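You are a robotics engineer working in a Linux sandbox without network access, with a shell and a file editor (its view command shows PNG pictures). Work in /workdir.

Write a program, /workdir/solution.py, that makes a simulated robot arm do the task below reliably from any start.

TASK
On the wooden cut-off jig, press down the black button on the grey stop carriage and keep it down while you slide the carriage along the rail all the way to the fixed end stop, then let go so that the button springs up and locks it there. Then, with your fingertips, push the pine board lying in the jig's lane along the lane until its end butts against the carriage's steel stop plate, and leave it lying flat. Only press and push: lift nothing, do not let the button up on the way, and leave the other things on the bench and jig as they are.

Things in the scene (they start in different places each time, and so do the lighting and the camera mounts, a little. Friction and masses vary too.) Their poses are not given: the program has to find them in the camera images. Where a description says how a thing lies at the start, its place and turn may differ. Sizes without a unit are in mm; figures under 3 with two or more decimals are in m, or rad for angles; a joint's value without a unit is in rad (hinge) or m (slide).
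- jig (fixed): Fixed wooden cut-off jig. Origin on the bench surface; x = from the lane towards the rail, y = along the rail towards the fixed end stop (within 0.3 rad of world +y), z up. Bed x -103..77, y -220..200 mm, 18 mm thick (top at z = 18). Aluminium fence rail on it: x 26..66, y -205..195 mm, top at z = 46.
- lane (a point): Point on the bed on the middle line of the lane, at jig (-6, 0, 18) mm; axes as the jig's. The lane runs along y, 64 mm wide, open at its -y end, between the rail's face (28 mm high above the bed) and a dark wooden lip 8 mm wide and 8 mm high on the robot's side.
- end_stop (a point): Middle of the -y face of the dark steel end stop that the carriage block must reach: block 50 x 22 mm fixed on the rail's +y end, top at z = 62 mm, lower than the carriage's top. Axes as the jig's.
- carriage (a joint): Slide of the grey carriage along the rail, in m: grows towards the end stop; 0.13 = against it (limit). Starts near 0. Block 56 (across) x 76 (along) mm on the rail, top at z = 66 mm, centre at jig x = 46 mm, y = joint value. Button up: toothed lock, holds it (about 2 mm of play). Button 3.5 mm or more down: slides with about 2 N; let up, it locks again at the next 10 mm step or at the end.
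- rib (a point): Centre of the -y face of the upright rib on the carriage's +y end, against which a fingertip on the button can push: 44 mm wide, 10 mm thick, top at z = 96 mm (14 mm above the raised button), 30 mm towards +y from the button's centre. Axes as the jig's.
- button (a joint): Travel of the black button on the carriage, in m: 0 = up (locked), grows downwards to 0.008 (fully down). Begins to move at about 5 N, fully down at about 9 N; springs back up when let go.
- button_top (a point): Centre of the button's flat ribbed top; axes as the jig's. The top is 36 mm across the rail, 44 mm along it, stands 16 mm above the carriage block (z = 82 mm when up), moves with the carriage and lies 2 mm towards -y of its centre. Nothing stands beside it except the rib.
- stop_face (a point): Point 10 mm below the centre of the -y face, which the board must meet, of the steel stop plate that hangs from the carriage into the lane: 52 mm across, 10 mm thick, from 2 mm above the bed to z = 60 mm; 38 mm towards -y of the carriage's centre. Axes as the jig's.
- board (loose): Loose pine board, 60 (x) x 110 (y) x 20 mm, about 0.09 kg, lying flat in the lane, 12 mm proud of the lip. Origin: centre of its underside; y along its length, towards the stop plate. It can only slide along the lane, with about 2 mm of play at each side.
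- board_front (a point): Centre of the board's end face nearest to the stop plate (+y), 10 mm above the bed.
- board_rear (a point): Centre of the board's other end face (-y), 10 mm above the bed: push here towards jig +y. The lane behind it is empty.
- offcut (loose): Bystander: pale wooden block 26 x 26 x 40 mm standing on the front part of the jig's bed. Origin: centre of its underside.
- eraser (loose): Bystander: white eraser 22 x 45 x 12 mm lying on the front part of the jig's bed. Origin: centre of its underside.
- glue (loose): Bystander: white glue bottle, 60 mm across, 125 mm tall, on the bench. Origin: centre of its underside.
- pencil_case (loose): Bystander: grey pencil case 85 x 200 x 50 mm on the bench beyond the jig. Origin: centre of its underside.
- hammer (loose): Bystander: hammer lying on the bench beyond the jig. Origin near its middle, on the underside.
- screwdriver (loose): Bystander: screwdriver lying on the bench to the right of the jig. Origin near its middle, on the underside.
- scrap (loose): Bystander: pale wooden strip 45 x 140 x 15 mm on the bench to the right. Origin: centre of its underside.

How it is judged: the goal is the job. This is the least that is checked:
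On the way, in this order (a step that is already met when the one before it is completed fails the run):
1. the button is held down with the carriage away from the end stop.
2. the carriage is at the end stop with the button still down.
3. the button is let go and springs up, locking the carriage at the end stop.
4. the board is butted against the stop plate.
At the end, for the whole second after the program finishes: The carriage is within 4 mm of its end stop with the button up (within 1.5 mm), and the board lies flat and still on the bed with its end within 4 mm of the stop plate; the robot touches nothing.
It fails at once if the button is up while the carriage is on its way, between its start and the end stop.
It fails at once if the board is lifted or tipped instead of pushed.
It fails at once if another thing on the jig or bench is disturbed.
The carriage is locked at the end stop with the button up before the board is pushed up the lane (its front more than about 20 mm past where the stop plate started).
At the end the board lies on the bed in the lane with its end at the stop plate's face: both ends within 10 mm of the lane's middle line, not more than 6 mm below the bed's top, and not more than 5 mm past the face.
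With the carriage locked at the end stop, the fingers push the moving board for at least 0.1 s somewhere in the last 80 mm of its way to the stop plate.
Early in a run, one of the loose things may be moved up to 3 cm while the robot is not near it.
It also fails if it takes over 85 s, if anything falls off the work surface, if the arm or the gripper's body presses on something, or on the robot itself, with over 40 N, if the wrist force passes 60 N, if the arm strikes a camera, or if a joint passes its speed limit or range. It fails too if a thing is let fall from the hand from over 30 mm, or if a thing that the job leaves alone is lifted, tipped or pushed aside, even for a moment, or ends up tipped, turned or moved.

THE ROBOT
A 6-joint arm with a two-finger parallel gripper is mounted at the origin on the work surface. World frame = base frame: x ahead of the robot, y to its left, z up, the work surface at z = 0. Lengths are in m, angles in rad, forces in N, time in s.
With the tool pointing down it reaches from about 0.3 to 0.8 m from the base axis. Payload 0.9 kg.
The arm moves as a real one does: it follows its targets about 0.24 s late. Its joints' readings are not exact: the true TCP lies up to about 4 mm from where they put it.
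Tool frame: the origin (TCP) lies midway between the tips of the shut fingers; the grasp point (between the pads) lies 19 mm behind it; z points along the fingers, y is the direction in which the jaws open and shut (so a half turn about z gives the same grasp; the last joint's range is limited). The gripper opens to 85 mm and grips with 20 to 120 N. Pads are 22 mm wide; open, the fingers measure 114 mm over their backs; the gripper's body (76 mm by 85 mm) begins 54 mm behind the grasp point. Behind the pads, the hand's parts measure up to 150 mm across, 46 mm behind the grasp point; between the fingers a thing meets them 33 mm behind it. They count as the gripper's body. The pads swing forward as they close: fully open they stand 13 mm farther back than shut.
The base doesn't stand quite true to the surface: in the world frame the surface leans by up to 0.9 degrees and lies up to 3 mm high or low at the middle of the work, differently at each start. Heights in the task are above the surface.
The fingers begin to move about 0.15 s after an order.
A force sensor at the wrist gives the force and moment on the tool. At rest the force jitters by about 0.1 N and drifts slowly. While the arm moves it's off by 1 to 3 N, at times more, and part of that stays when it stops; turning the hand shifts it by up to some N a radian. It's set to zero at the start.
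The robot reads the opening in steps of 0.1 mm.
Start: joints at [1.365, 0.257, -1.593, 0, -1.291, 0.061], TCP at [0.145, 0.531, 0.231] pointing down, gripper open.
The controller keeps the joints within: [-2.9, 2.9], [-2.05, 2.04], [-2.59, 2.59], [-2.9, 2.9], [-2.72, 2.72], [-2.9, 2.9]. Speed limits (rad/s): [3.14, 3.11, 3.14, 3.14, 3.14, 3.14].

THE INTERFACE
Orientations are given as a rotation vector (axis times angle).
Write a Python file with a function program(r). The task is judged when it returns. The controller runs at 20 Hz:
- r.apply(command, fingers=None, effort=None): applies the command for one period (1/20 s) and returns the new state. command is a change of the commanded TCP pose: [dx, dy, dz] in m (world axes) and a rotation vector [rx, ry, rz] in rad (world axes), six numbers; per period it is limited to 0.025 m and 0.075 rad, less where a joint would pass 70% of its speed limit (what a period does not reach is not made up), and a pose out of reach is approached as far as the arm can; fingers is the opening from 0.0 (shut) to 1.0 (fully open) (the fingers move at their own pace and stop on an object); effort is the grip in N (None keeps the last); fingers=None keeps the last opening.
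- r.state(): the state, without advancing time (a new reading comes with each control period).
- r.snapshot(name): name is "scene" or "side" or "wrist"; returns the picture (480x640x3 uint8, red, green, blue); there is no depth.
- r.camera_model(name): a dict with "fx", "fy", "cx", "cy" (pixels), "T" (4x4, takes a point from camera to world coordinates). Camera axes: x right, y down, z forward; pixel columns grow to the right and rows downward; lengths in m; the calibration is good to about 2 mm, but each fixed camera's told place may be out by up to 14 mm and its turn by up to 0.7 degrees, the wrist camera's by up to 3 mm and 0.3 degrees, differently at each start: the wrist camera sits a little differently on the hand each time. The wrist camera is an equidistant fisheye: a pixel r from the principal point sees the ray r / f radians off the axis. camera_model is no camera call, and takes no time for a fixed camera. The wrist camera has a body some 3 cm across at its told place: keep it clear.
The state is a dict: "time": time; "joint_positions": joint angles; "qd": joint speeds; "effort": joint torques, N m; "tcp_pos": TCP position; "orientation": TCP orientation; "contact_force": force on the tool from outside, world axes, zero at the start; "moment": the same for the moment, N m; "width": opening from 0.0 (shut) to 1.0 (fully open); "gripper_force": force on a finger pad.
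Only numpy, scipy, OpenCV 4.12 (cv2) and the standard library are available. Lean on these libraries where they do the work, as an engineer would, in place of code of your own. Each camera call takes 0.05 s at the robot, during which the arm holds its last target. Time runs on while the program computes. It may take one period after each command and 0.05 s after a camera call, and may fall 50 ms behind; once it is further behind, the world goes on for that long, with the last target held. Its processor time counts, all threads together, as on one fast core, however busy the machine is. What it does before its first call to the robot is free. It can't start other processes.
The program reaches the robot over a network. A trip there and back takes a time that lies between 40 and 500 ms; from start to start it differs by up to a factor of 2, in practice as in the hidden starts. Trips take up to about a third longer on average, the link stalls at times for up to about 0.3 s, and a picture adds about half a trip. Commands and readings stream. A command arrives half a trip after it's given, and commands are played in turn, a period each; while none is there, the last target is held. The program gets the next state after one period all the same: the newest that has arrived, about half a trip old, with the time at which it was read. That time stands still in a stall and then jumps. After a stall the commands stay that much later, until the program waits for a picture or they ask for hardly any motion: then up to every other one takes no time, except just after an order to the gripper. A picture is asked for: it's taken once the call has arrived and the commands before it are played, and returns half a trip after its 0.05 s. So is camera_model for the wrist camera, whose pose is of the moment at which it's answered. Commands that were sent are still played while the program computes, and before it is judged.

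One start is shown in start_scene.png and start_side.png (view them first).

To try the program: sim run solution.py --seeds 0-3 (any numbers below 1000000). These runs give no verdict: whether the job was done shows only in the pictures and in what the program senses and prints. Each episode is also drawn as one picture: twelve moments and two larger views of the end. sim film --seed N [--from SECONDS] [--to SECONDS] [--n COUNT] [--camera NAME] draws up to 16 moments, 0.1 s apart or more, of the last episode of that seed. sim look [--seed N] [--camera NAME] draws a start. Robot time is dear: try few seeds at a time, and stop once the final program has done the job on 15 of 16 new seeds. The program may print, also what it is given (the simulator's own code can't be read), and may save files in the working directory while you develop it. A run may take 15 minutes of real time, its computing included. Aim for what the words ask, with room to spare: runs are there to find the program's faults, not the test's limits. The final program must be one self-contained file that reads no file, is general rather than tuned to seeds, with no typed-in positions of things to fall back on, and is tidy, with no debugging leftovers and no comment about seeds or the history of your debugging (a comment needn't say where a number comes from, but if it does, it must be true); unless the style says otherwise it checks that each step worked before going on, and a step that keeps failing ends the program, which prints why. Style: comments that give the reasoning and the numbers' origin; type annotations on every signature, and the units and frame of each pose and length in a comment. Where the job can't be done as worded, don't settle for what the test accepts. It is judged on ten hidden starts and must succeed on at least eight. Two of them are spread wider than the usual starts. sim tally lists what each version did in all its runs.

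View /workdir/start_scene.png

View /workdir/start_side.png

```bash
cd /workdir; ls -la; sim --help; sim run --help; sim look --help; sim film --help; nproc; python3 -V
```

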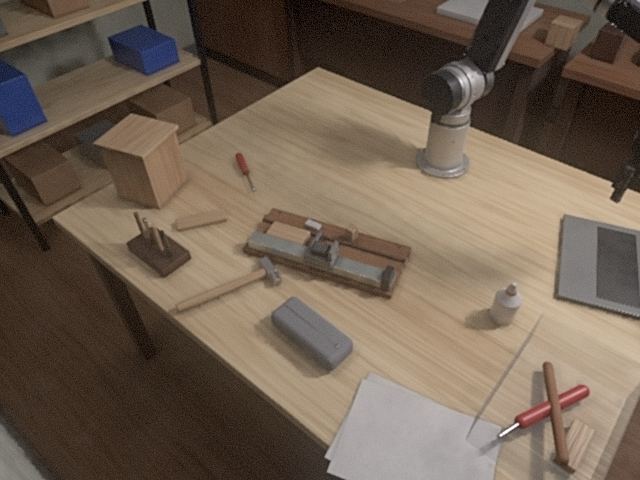

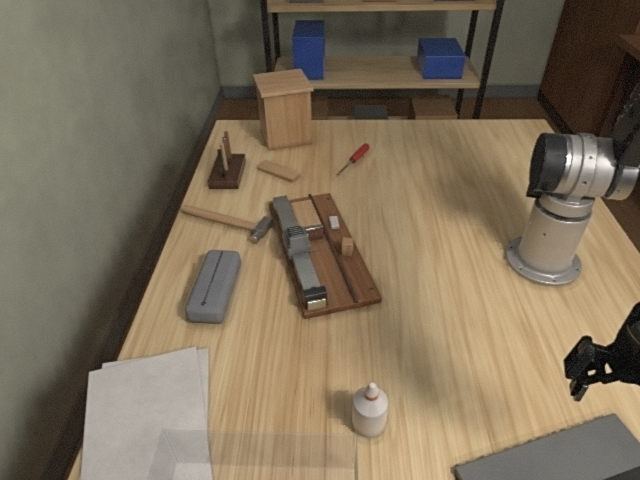

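```text
total 888
drwxr-xr-x  3 agent agent   4096 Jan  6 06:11 .
drwxr-xr-x 23 root  root    4096 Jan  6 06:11 ..
drwxr-xr-x  2 agent agent   4096 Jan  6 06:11 pics
-rw-r--r--  1 agent agent 480777 Jan  1  1970 start_scene.png
-rw-r--r--  1 agent agent 411047 Jan  1  1970 start_side.png
usage: sim [-h] {run,look,film,tally} ...

positional arguments:
  {run,look,film,tally}

options:
  -h, --help            show this help message and exit
usage: sim run [-h] [--seeds SEEDS] [--film] program

positional arguments:
  program

options:
  -h, --help     show this help message and exit
  --seeds SEEDS
  --film
usage: sim look [-h] [--seed SEED] [--camera CAMERA]

options:
  -h, --help       show this help message and exit
  --seed SEED
  --camera CAMERA
usage: sim film [-h] [--seed SEED] [--from START] [--to STOP] [--n N]
                [--camera CAMERA]

options:
  -h, --help       show this help message and exit
  --seed SEED
  --from START
  --to STOP
  --n N
  --camera CAMERA
4
Python 3.13.15
```

```bash
cd /workdir; for s in 0 1 2 3 4 5; do sim look --seed $s --camera side; sim look --seed $s --camera scene; done; sim look --seed 0 --camera wrist; ls pics
cat > probe.py <<'E'
import numpy as np
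def program(r):
    np.set_printoptions(precision=4,suppress=True)
    print(r.state())
    for n in ("scene","side","wrist"):
        print(n,r.camera_model(n))
E
sim run probe.py --seeds 0
```

```text
picture: /workdir/pics/look_1.png
picture: /workdir/pics/look_2.png
picture: /workdir/pics/look_3.png
picture: /workdir/pics/look_4.png
picture: /workdir/pics/look_5.png
picture: /workdir/pics/look_6.png
picture: /workdir/pics/look_7.png
picture: /workdir/pics/look_8.png
picture: /workdir/pics/look_9.png
picture: /workdir/pics/look_10.png
picture: /workdir/pics/look_11.png
picture: /workdir/pics/look_12.png
picture: /workdir/pics/look_13.png
look_1.png
look_10.png
look_11.png
look_12.png
look_13.png
look_2.png
look_3.png
look_4.png
look_5.png
look_6.png
look_7.png
look_8.png
look_9.png
seed 0: ran (1.55 s)
  peaks (forces smoothed over 0.04 s; joint_speed as a share of its limit): {'wrist_N': 0.06, 'joint_speed': 0.0}
  printed:
    {'time': 0.0, 'joint_positions': array([ 1.3646,  0.2577, -1.5939,  0.0001, -1.2911,  0.0606]), 'qd': array([ 0.0009, -0.0006, -0.002 , -0.0007, -0.0019,  0.0002]), 'effort': array([  0.008 , -20.7956,  16.6602,  -0.6123,  -0.0338,   0.0117]), 'tcp_pos': array([0.1449, 0.5303, 0.2308]), 'orientation': array([ 2.4966,  1.9059, -0.0013]), 'contact_force': array([0., 0., 0.]), 'moment': array([-0.0001, -0.0008,  0.0005]), 'gripper_force': 0.0, 'width': 0.999718969555035}
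    scene {'fx': 503.93334375942305, 'fy': 503.93334375942305, 'cx': 329.9277209245936, 'cy': 241.20019478279403, 'T': array([[-0.639 ,  0.5605, -0.5268,  1.2375],
           [ 0.7689,  0.4838, -0.418 ,  0.5468],
           [ 0.0206, -0.6722, -0.7401,  1.0491],
           [ 0.    ,  0.    ,  0.    ,  1.    ]])}
    side {'fx': 481.30053401418735, 'fy': 481.30053401418735, 'cx': 315.78857608708415, 'cy': 232.62268443740592, 'T': array([[-0.9959, -0.0725,  0.0549,  0.5034],
           [-0.0884,  0.6308, -0.7709,  0.8626],
           [ 0.0213, -0.7726, -0.6345,  0.795 ],
           [ 0.    ,  0.    ,  0.    ,  1.    ]])}
    wrist {'fx': 403.56643680935275, 'fy': 403.56643680935275, 'cx': 318.78396597292806, 'cy': 240.61252461879675, 'T': array([[ 0.9644, -0.2496, -0.0875,  0.1548],
           [-0.2645, -0.9109, -0.3167,  0.6157],
           [-0.0006,  0.3285, -0.9445,  0.373 ],
           [ 0.    ,  0.    ,  0.    ,  1.    ]])}
1 run
```

```bash
cd /workdir; python3 -c "
import cv2,numpy as np
im=[cv2.imread(f'pics/look_{i}.png') for i in range(1,14)]
print(im[0].shape)
cv2.imwrite('m1.png',np.vstack([np.hstack(im[0:6:2]),np.hstack(im[6:12:2])]))
cv2.imwrite('m2.png',np.vstack([np.hstack(im[1:6:2]),np.hstack(im[7:12:2])]))
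"
```

View /workdir/m1.png

View /workdir/m2.png

View /workdir/pics/look_13.png

```text
(480, 640, 3)
```

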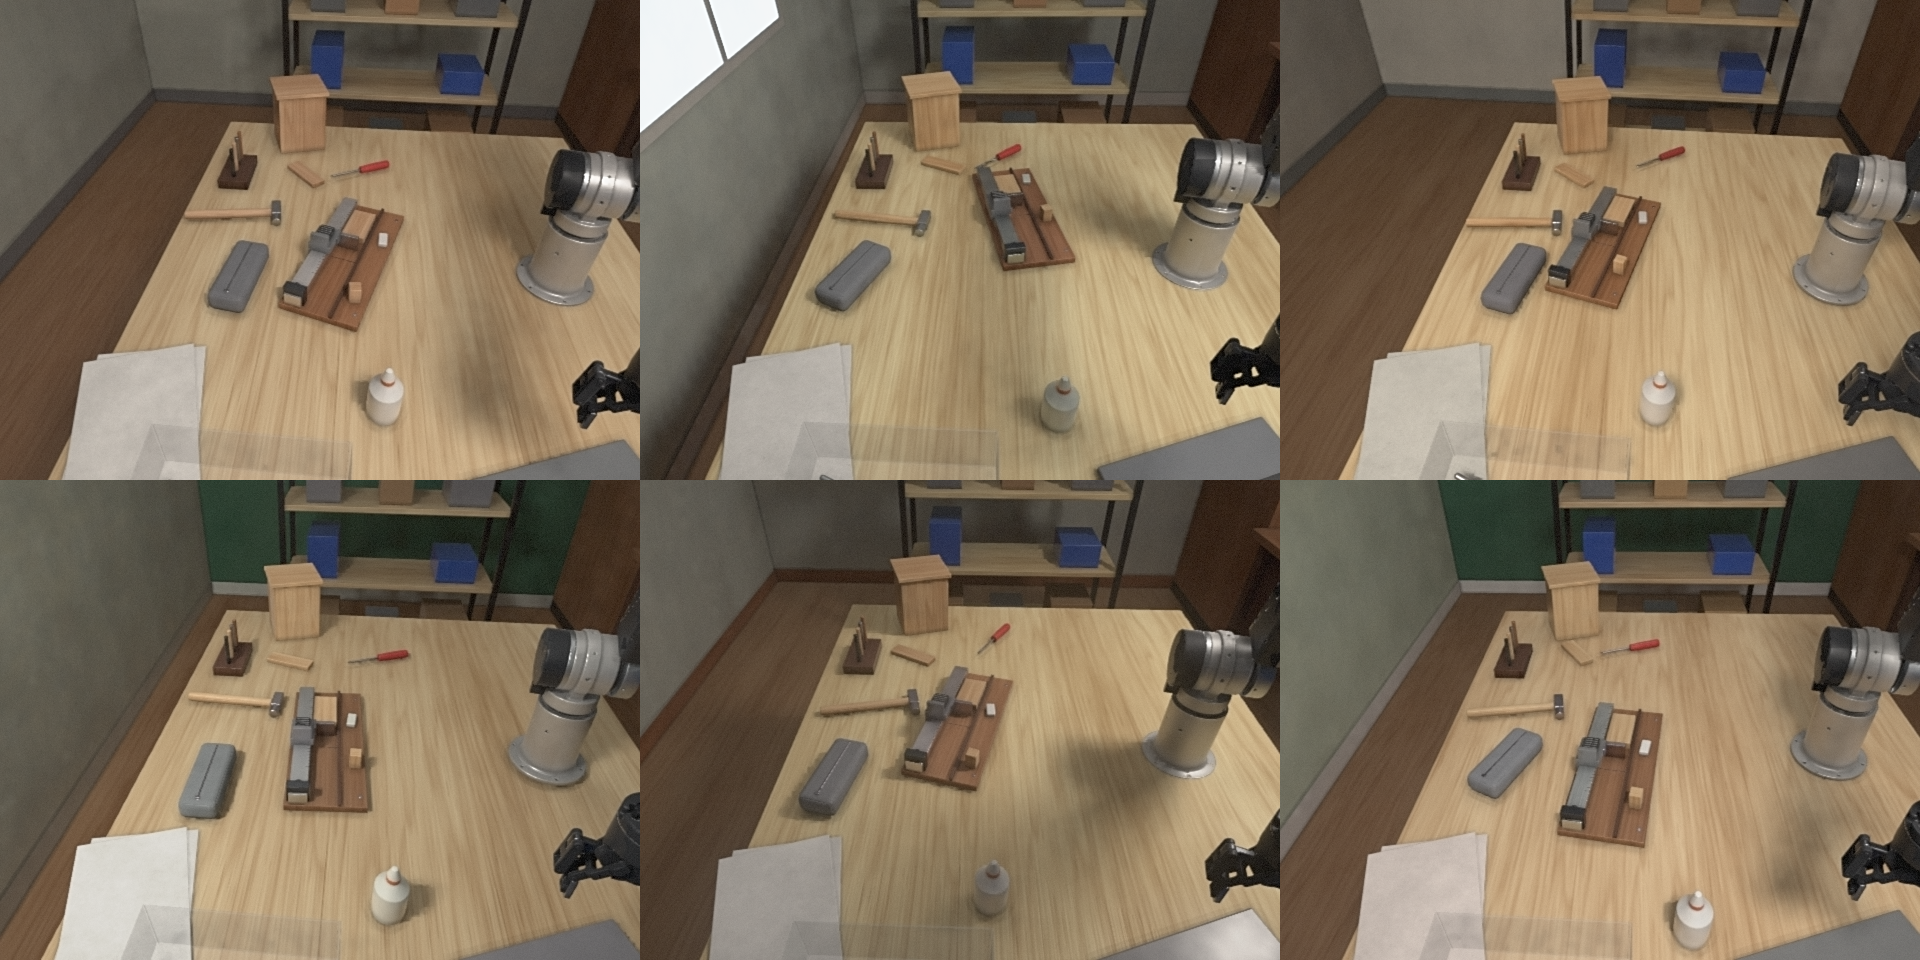

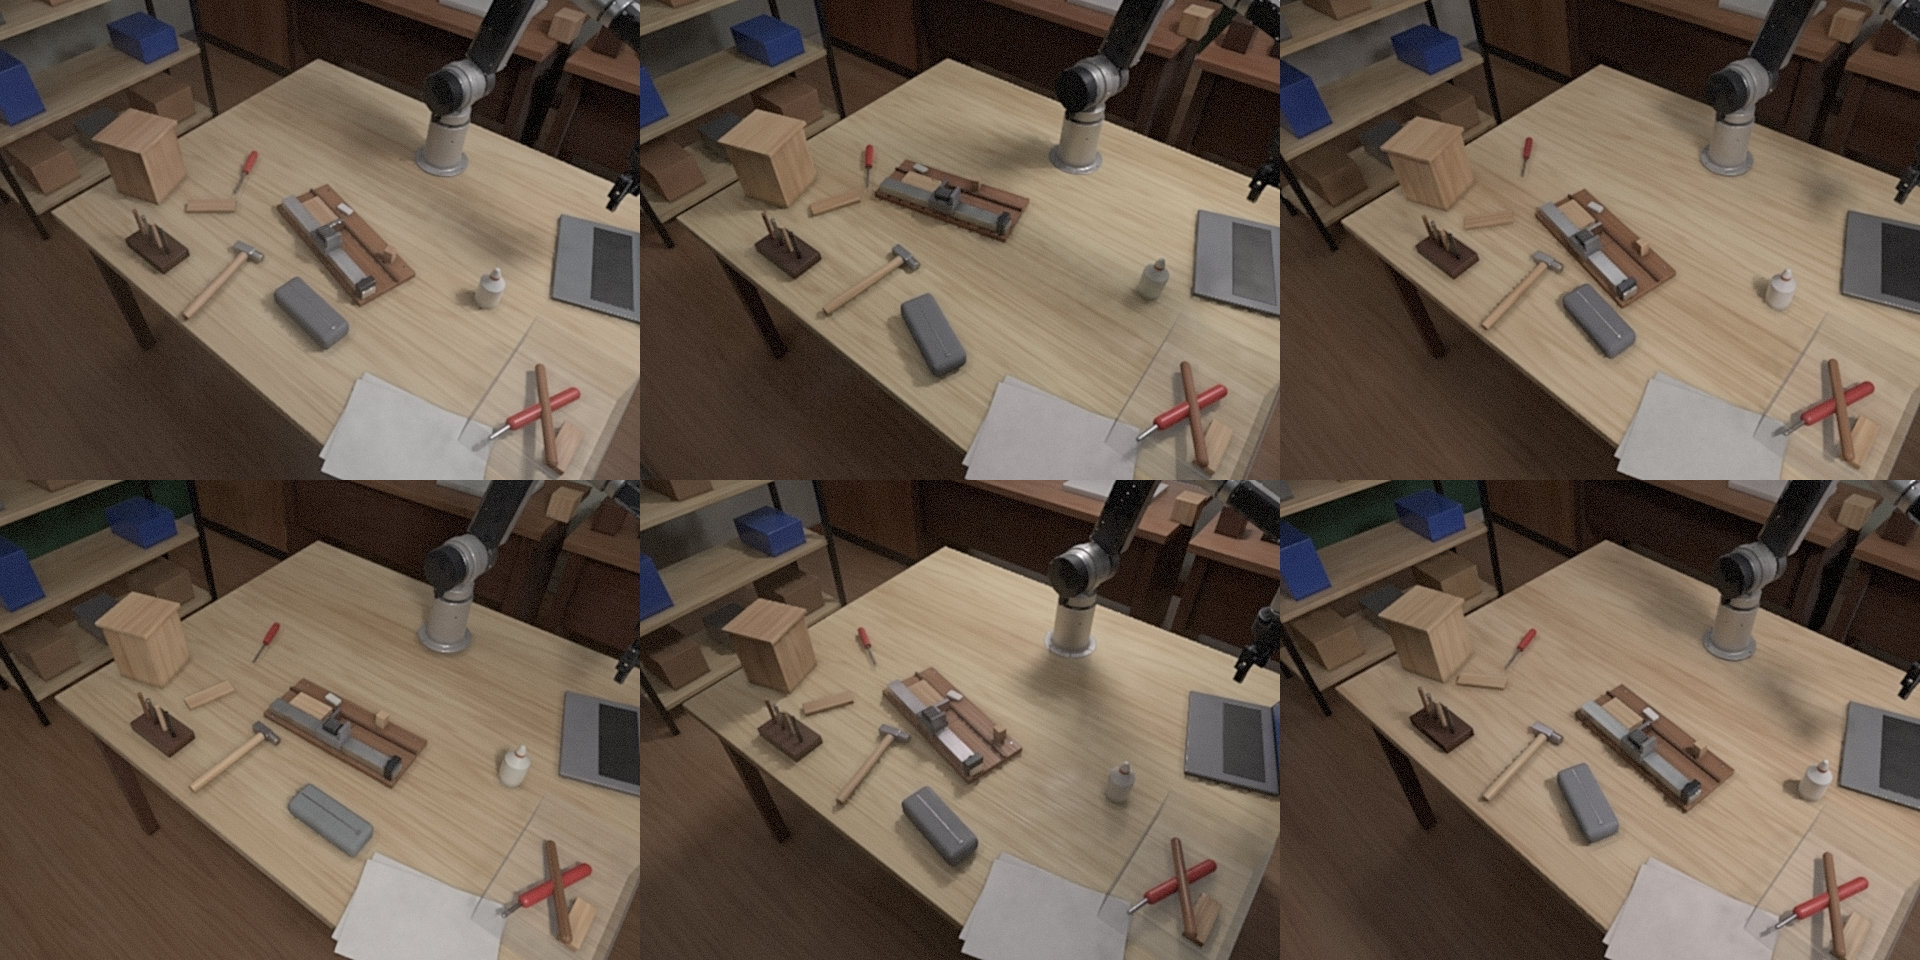

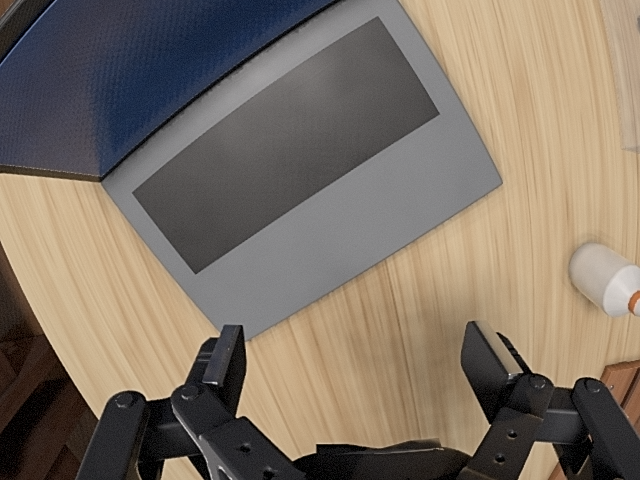

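```bash
cd /workdir; mkdir -p dev data; cat > dev/coarse.py <<'E'
import numpy as np, cv2
def project(cam, P, fisheye):
    T=np.asarray(cam["T"]); p=(P-T[:3,3])@T[:3,:3]
    if fisheye:
        rho=np.hypot(p[...,0],p[...,1])+1e-12
        k=np.arctan2(rho,p[...,2])/rho
    else: k=1/np.maximum(p[...,2],1e-6)
    return np.stack([cam["cx"]+cam["fx"]*k*p[...,0],cam["cy"]+cam["fy"]*k*p[...,1]],-1)
def feats(img):
    l=np.log(cv2.GaussianBlur(img.astype(np.float32),(0,0),1.0)+8)
    return np.dstack([3*(l[...,0]-l[...,1]),1.5*(l[...,1]-l[...,2]),0.5*l[...,1]])
CELL=0.005
def coarse(views):
    xs=np.arange(0.1,1.0,CELL); ys=np.arange(-0.6,0.6,CELL)
    G=np.stack(np.meshgrid(xs,ys,[0.025],indexing='ij'),-1)[:,:,0]
    out=[]
    for img,cam,fe in views:
        uv=project(cam,G,fe).astype(np.float32)
        top=cv2.remap(feats(img),uv[...,0],uv[...,1],cv2.INTER_LINEAR,borderMode=cv2.BORDER_REPLICATE)
        best=(-1,)
        nx,ny=34,52
        a,b=np.meshgrid(np.arange(-nx,nx+1)*CELL,np.arange(-ny,ny+1)*CELL,indexing='ij')
        cols=feats(np.array([[[185,160,120]]],np.uint8))[0,0],feats(np.array([[[125,82,58]]],np.uint8))[0,0],feats(np.array([[[120,120,118]]],np.uint8))[0,0],feats(np.array([[[190,155,115]]],np.uint8))[0,0]
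        for yaw in np.arange(-0.48,0.49,0.04):
            x=a*np.cos(yaw)+b*np.sin(yaw); y=-a*np.sin(yaw)+b*np.cos(yaw)
            t=np.zeros(a.shape+(3,),np.float32)+cols[0]
            t[(x>-.103)&(x<.077)&(y>-.22)&(y<.2)]=cols[1]
            t[(x>.026)&(x<.066)&(y>-.205)&(y<.195)]=cols[2]
            t[(x>-.036)&(x<.024)&(y>-.17)&(y<-.08)]=cols[3]
            s=cv2.matchTemplate(top,t,cv2.TM_CCOEFF_NORMED)
            i,j=np.unravel_index(s.argmax(),s.shape)
            if s[i,j]>best[0]: best=(float(s[i,j]),xs[i+nx],ys[j+ny],yaw)
        out.append(best)
    return out
if __name__=="__main__":
    import time
    scene=dict(fx=503.9,fy=503.9,cx=329.9,cy=241.2,T=np.array([[-0.639,0.5605,-0.5268,1.2375],[0.7689,0.4838,-0.418,0.5468],[0.0206,-0.6722,-0.7401,1.0491],[0,0,0,1]]))
    side=dict(fx=481.3,fy=481.3,cx=315.8,cy=232.6,T=np.array([[-0.9959,-0.0725,0.0549,0.5034],[-0.0884,0.6308,-0.7709,0.8626],[0.0213,-0.7726,-0.6345,0.795],[0,0,0,1]]))
    for s in range(6):
        t=time.time()
        print(s,np.round(coarse([(cv2.imread(f'pics/look_{2*s+1}.png')[...,::-1],side,False),(cv2.imread(f'pics/look_{2*s+2}.png')[...,::-1],scene,False)]),3).tolist(),time.time()-t)
E
python3 dev/coarse.py
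```

```text
0 [[0.764, 0.51, 0.01, -0.28], [0.664, 0.485, -0.005, -0.28]] 2.291969060897827
1 [[0.727, 0.42, -0.17, 0.24], [0.465, 0.395, -0.18, 0.28]] 1.5030992031097412
2 [[0.717, 0.555, -0.045, -0.24], [0.637, 0.53, -0.04, -0.2]] 1.4508731365203857
3 [[0.731, 0.545, 0.04, 0.04], [0.596, 0.495, 0.015, 0.08]] 1.4878566265106201
4 [[0.739, 0.57, -0.035, -0.2], [0.57, 0.545, -0.07, -0.2]] 1.5081417560577393
5 [[0.745, 0.525, 0.11, -0.12], [0.523, 0.49, 0.105, -0.12]] 1.4229085445404053
```

```bash
cd /workdir; sed '/^if __name__/,$d' dev/coarse.py > gather.py; cat >> gather.py <<'E'
import pickle,time,os
from scipy.spatial.transform import Rotation as Rot
def down(yaw): return Rot.from_euler('z',yaw)*Rot.from_euler('x',np.pi)
def program(r):
    s=r.state(); P=[np.array(s['tcp_pos']),Rot.from_rotvec(s['orientation'])]
    def move(p,R,v=0.25,fingers=None):
        d=p-P[0]; w=(R*P[1].inv()).as_rotvec()
        n=int(max(np.linalg.norm(d)/v,np.linalg.norm(w)/0.8,0.3)*20*1.5)+1
        u=np.diff((1-np.cos(np.linspace(0,np.pi,n+1)))/2)
        for k in u: r.apply(np.r_[d*k,w*k],fingers=fingers)
        for k in range(14): s=r.apply(np.zeros(6))
        P[0]=p;P[1]=R
        print(round(s['time'],2),np.round((s['tcp_pos']-p)*1e3,2),np.round(s['contact_force'],2))
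    V=[(r.snapshot(n),r.camera_model(n),False) for n in('side','scene')]
    c=coarse(V); print(c)
    _,x,y,yaw=c[0]
    ey=np.array([-np.sin(yaw),np.cos(yaw),0]); o=np.array([x,y,0])
    W=[]
    for dy,z,t,f in((0.0,0.26,np.pi/2,None),(-0.15,0.18,np.pi/2,None),(0.0,0.16,np.pi/2,0.0),(0,0.2,0,None)):
        move(o+ey*dy+[0,0,z],down(yaw+t),fingers=f)
        W.append((r.snapshot('wrist'),r.camera_model('wrist'),r.state()))
    pickle.dump((V,c,W),open(f'data/g_{x:.3f}_{y:.3f}.pkl','wb'))
E
sim run gather.py --seeds 0-2; ls data
python3 -c "
import pickle,glob,cv2,numpy as np
rows=[np.hstack([w[0] for w in pickle.load(open(f,'rb'))[2]]) for f in sorted(glob.glob('data/g_*'))]
cv2.imwrite('m1.png',np.vstack(rows)[...,::-1])"
```

View /workdir/m1.png

```text
seed 0: ran (17.23 s, 0.75 s of it while the program computed)
  peaks (forces smoothed over 0.04 s; joint_speed as a share of its limit): {'wrist_N': 0.73, 'joint_speed': 0.25}
  printed:
    [(0.7638444900512695, np.float64(0.5100000000000003), np.float64(0.010000000000000564), np.float64(-0.2800000000000001)), (0.6644083857536316, np.float64(0.4850000000000003), np.float64(-0.004999999999999449), np.float64(-0.2800000000000001))]
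    6.03 [-0.13  0.66  0.61] [-0.02  0.28  0.03]
    8.47 [0.49 1.17 1.22] [-0.13  0.1   0.13]
    10.78 [-0.55 -0.77  0.39] [-0.26 -0.14  0.11]
    15.17 [0.1  0.32 0.31] [ 0.18 -0.49  0.01]
seed 1: ran (18.62 s, 1.11 s of it while the program computed)
  peaks (forces smoothed over 0.04 s; joint_speed as a share of its limit): {'wrist_N': 0.69, 'joint_speed': 0.29}
  printed:
    [(0.7207865715026855, np.float64(0.41000000000000025), np.float64(-0.15499999999999958), np.float64(0.19999999999999973)), (0.46488726139068604, np.float64(0.42000000000000026), np.float64(-0.1599999999999996), np.float64(0.23999999999999966))]
    7.05 [0.01 0.65 0.6 ] [ 0.37  0.24 -0.09]
    9.5 [-0.08  1.55  1.42] [ 0.22  0.23 -0.04]
    11.93 [ 0.48 -1.22  0.67] [0.34 0.01 0.17]
    16.43 [-0.04  0.51  0.26] [-0.32 -0.01 -0.04]
seed 2: ran (19.5 s, 1.59 s of it while the program computed)
  peaks (forces smoothed over 0.04 s; joint_speed as a share of its limit): {'wrist_N': 0.7, 'joint_speed': 0.25}
  printed:
    [(0.7043436169624329, np.float64(0.5850000000000004), np.float64(-0.034999999999999476), np.float64(-0.2800000000000001)), (0.6308910250663757, np.float64(0.5600000000000004), np.float64(-0.03999999999999948), np.float64(-0.2400000000000001))]
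    7.47 [-0.6   1.24  0.51] [-0.07 -0.14  0.03]
    10.2 [0.7  1.91 1.95] [-0.09 -0.27  0.02]
    12.66 [-0.69 -1.35  0.44] [ 0.06 -0.28  0.19]
    17.15 [0.21 0.31 0.08] [-0.32 -0.02 -0.21]
seed 0 drawn, picture: /workdir/pics/film_4_0.png
seed 1 drawn, picture: /workdir/pics/film_4_1.png
seed 2 drawn, picture: /workdir/pics/film_4_2.png
3 run
g_0.410_-0.155.pkl
g_0.510_0.010.pkl
g_0.585_-0.035.pkl
```

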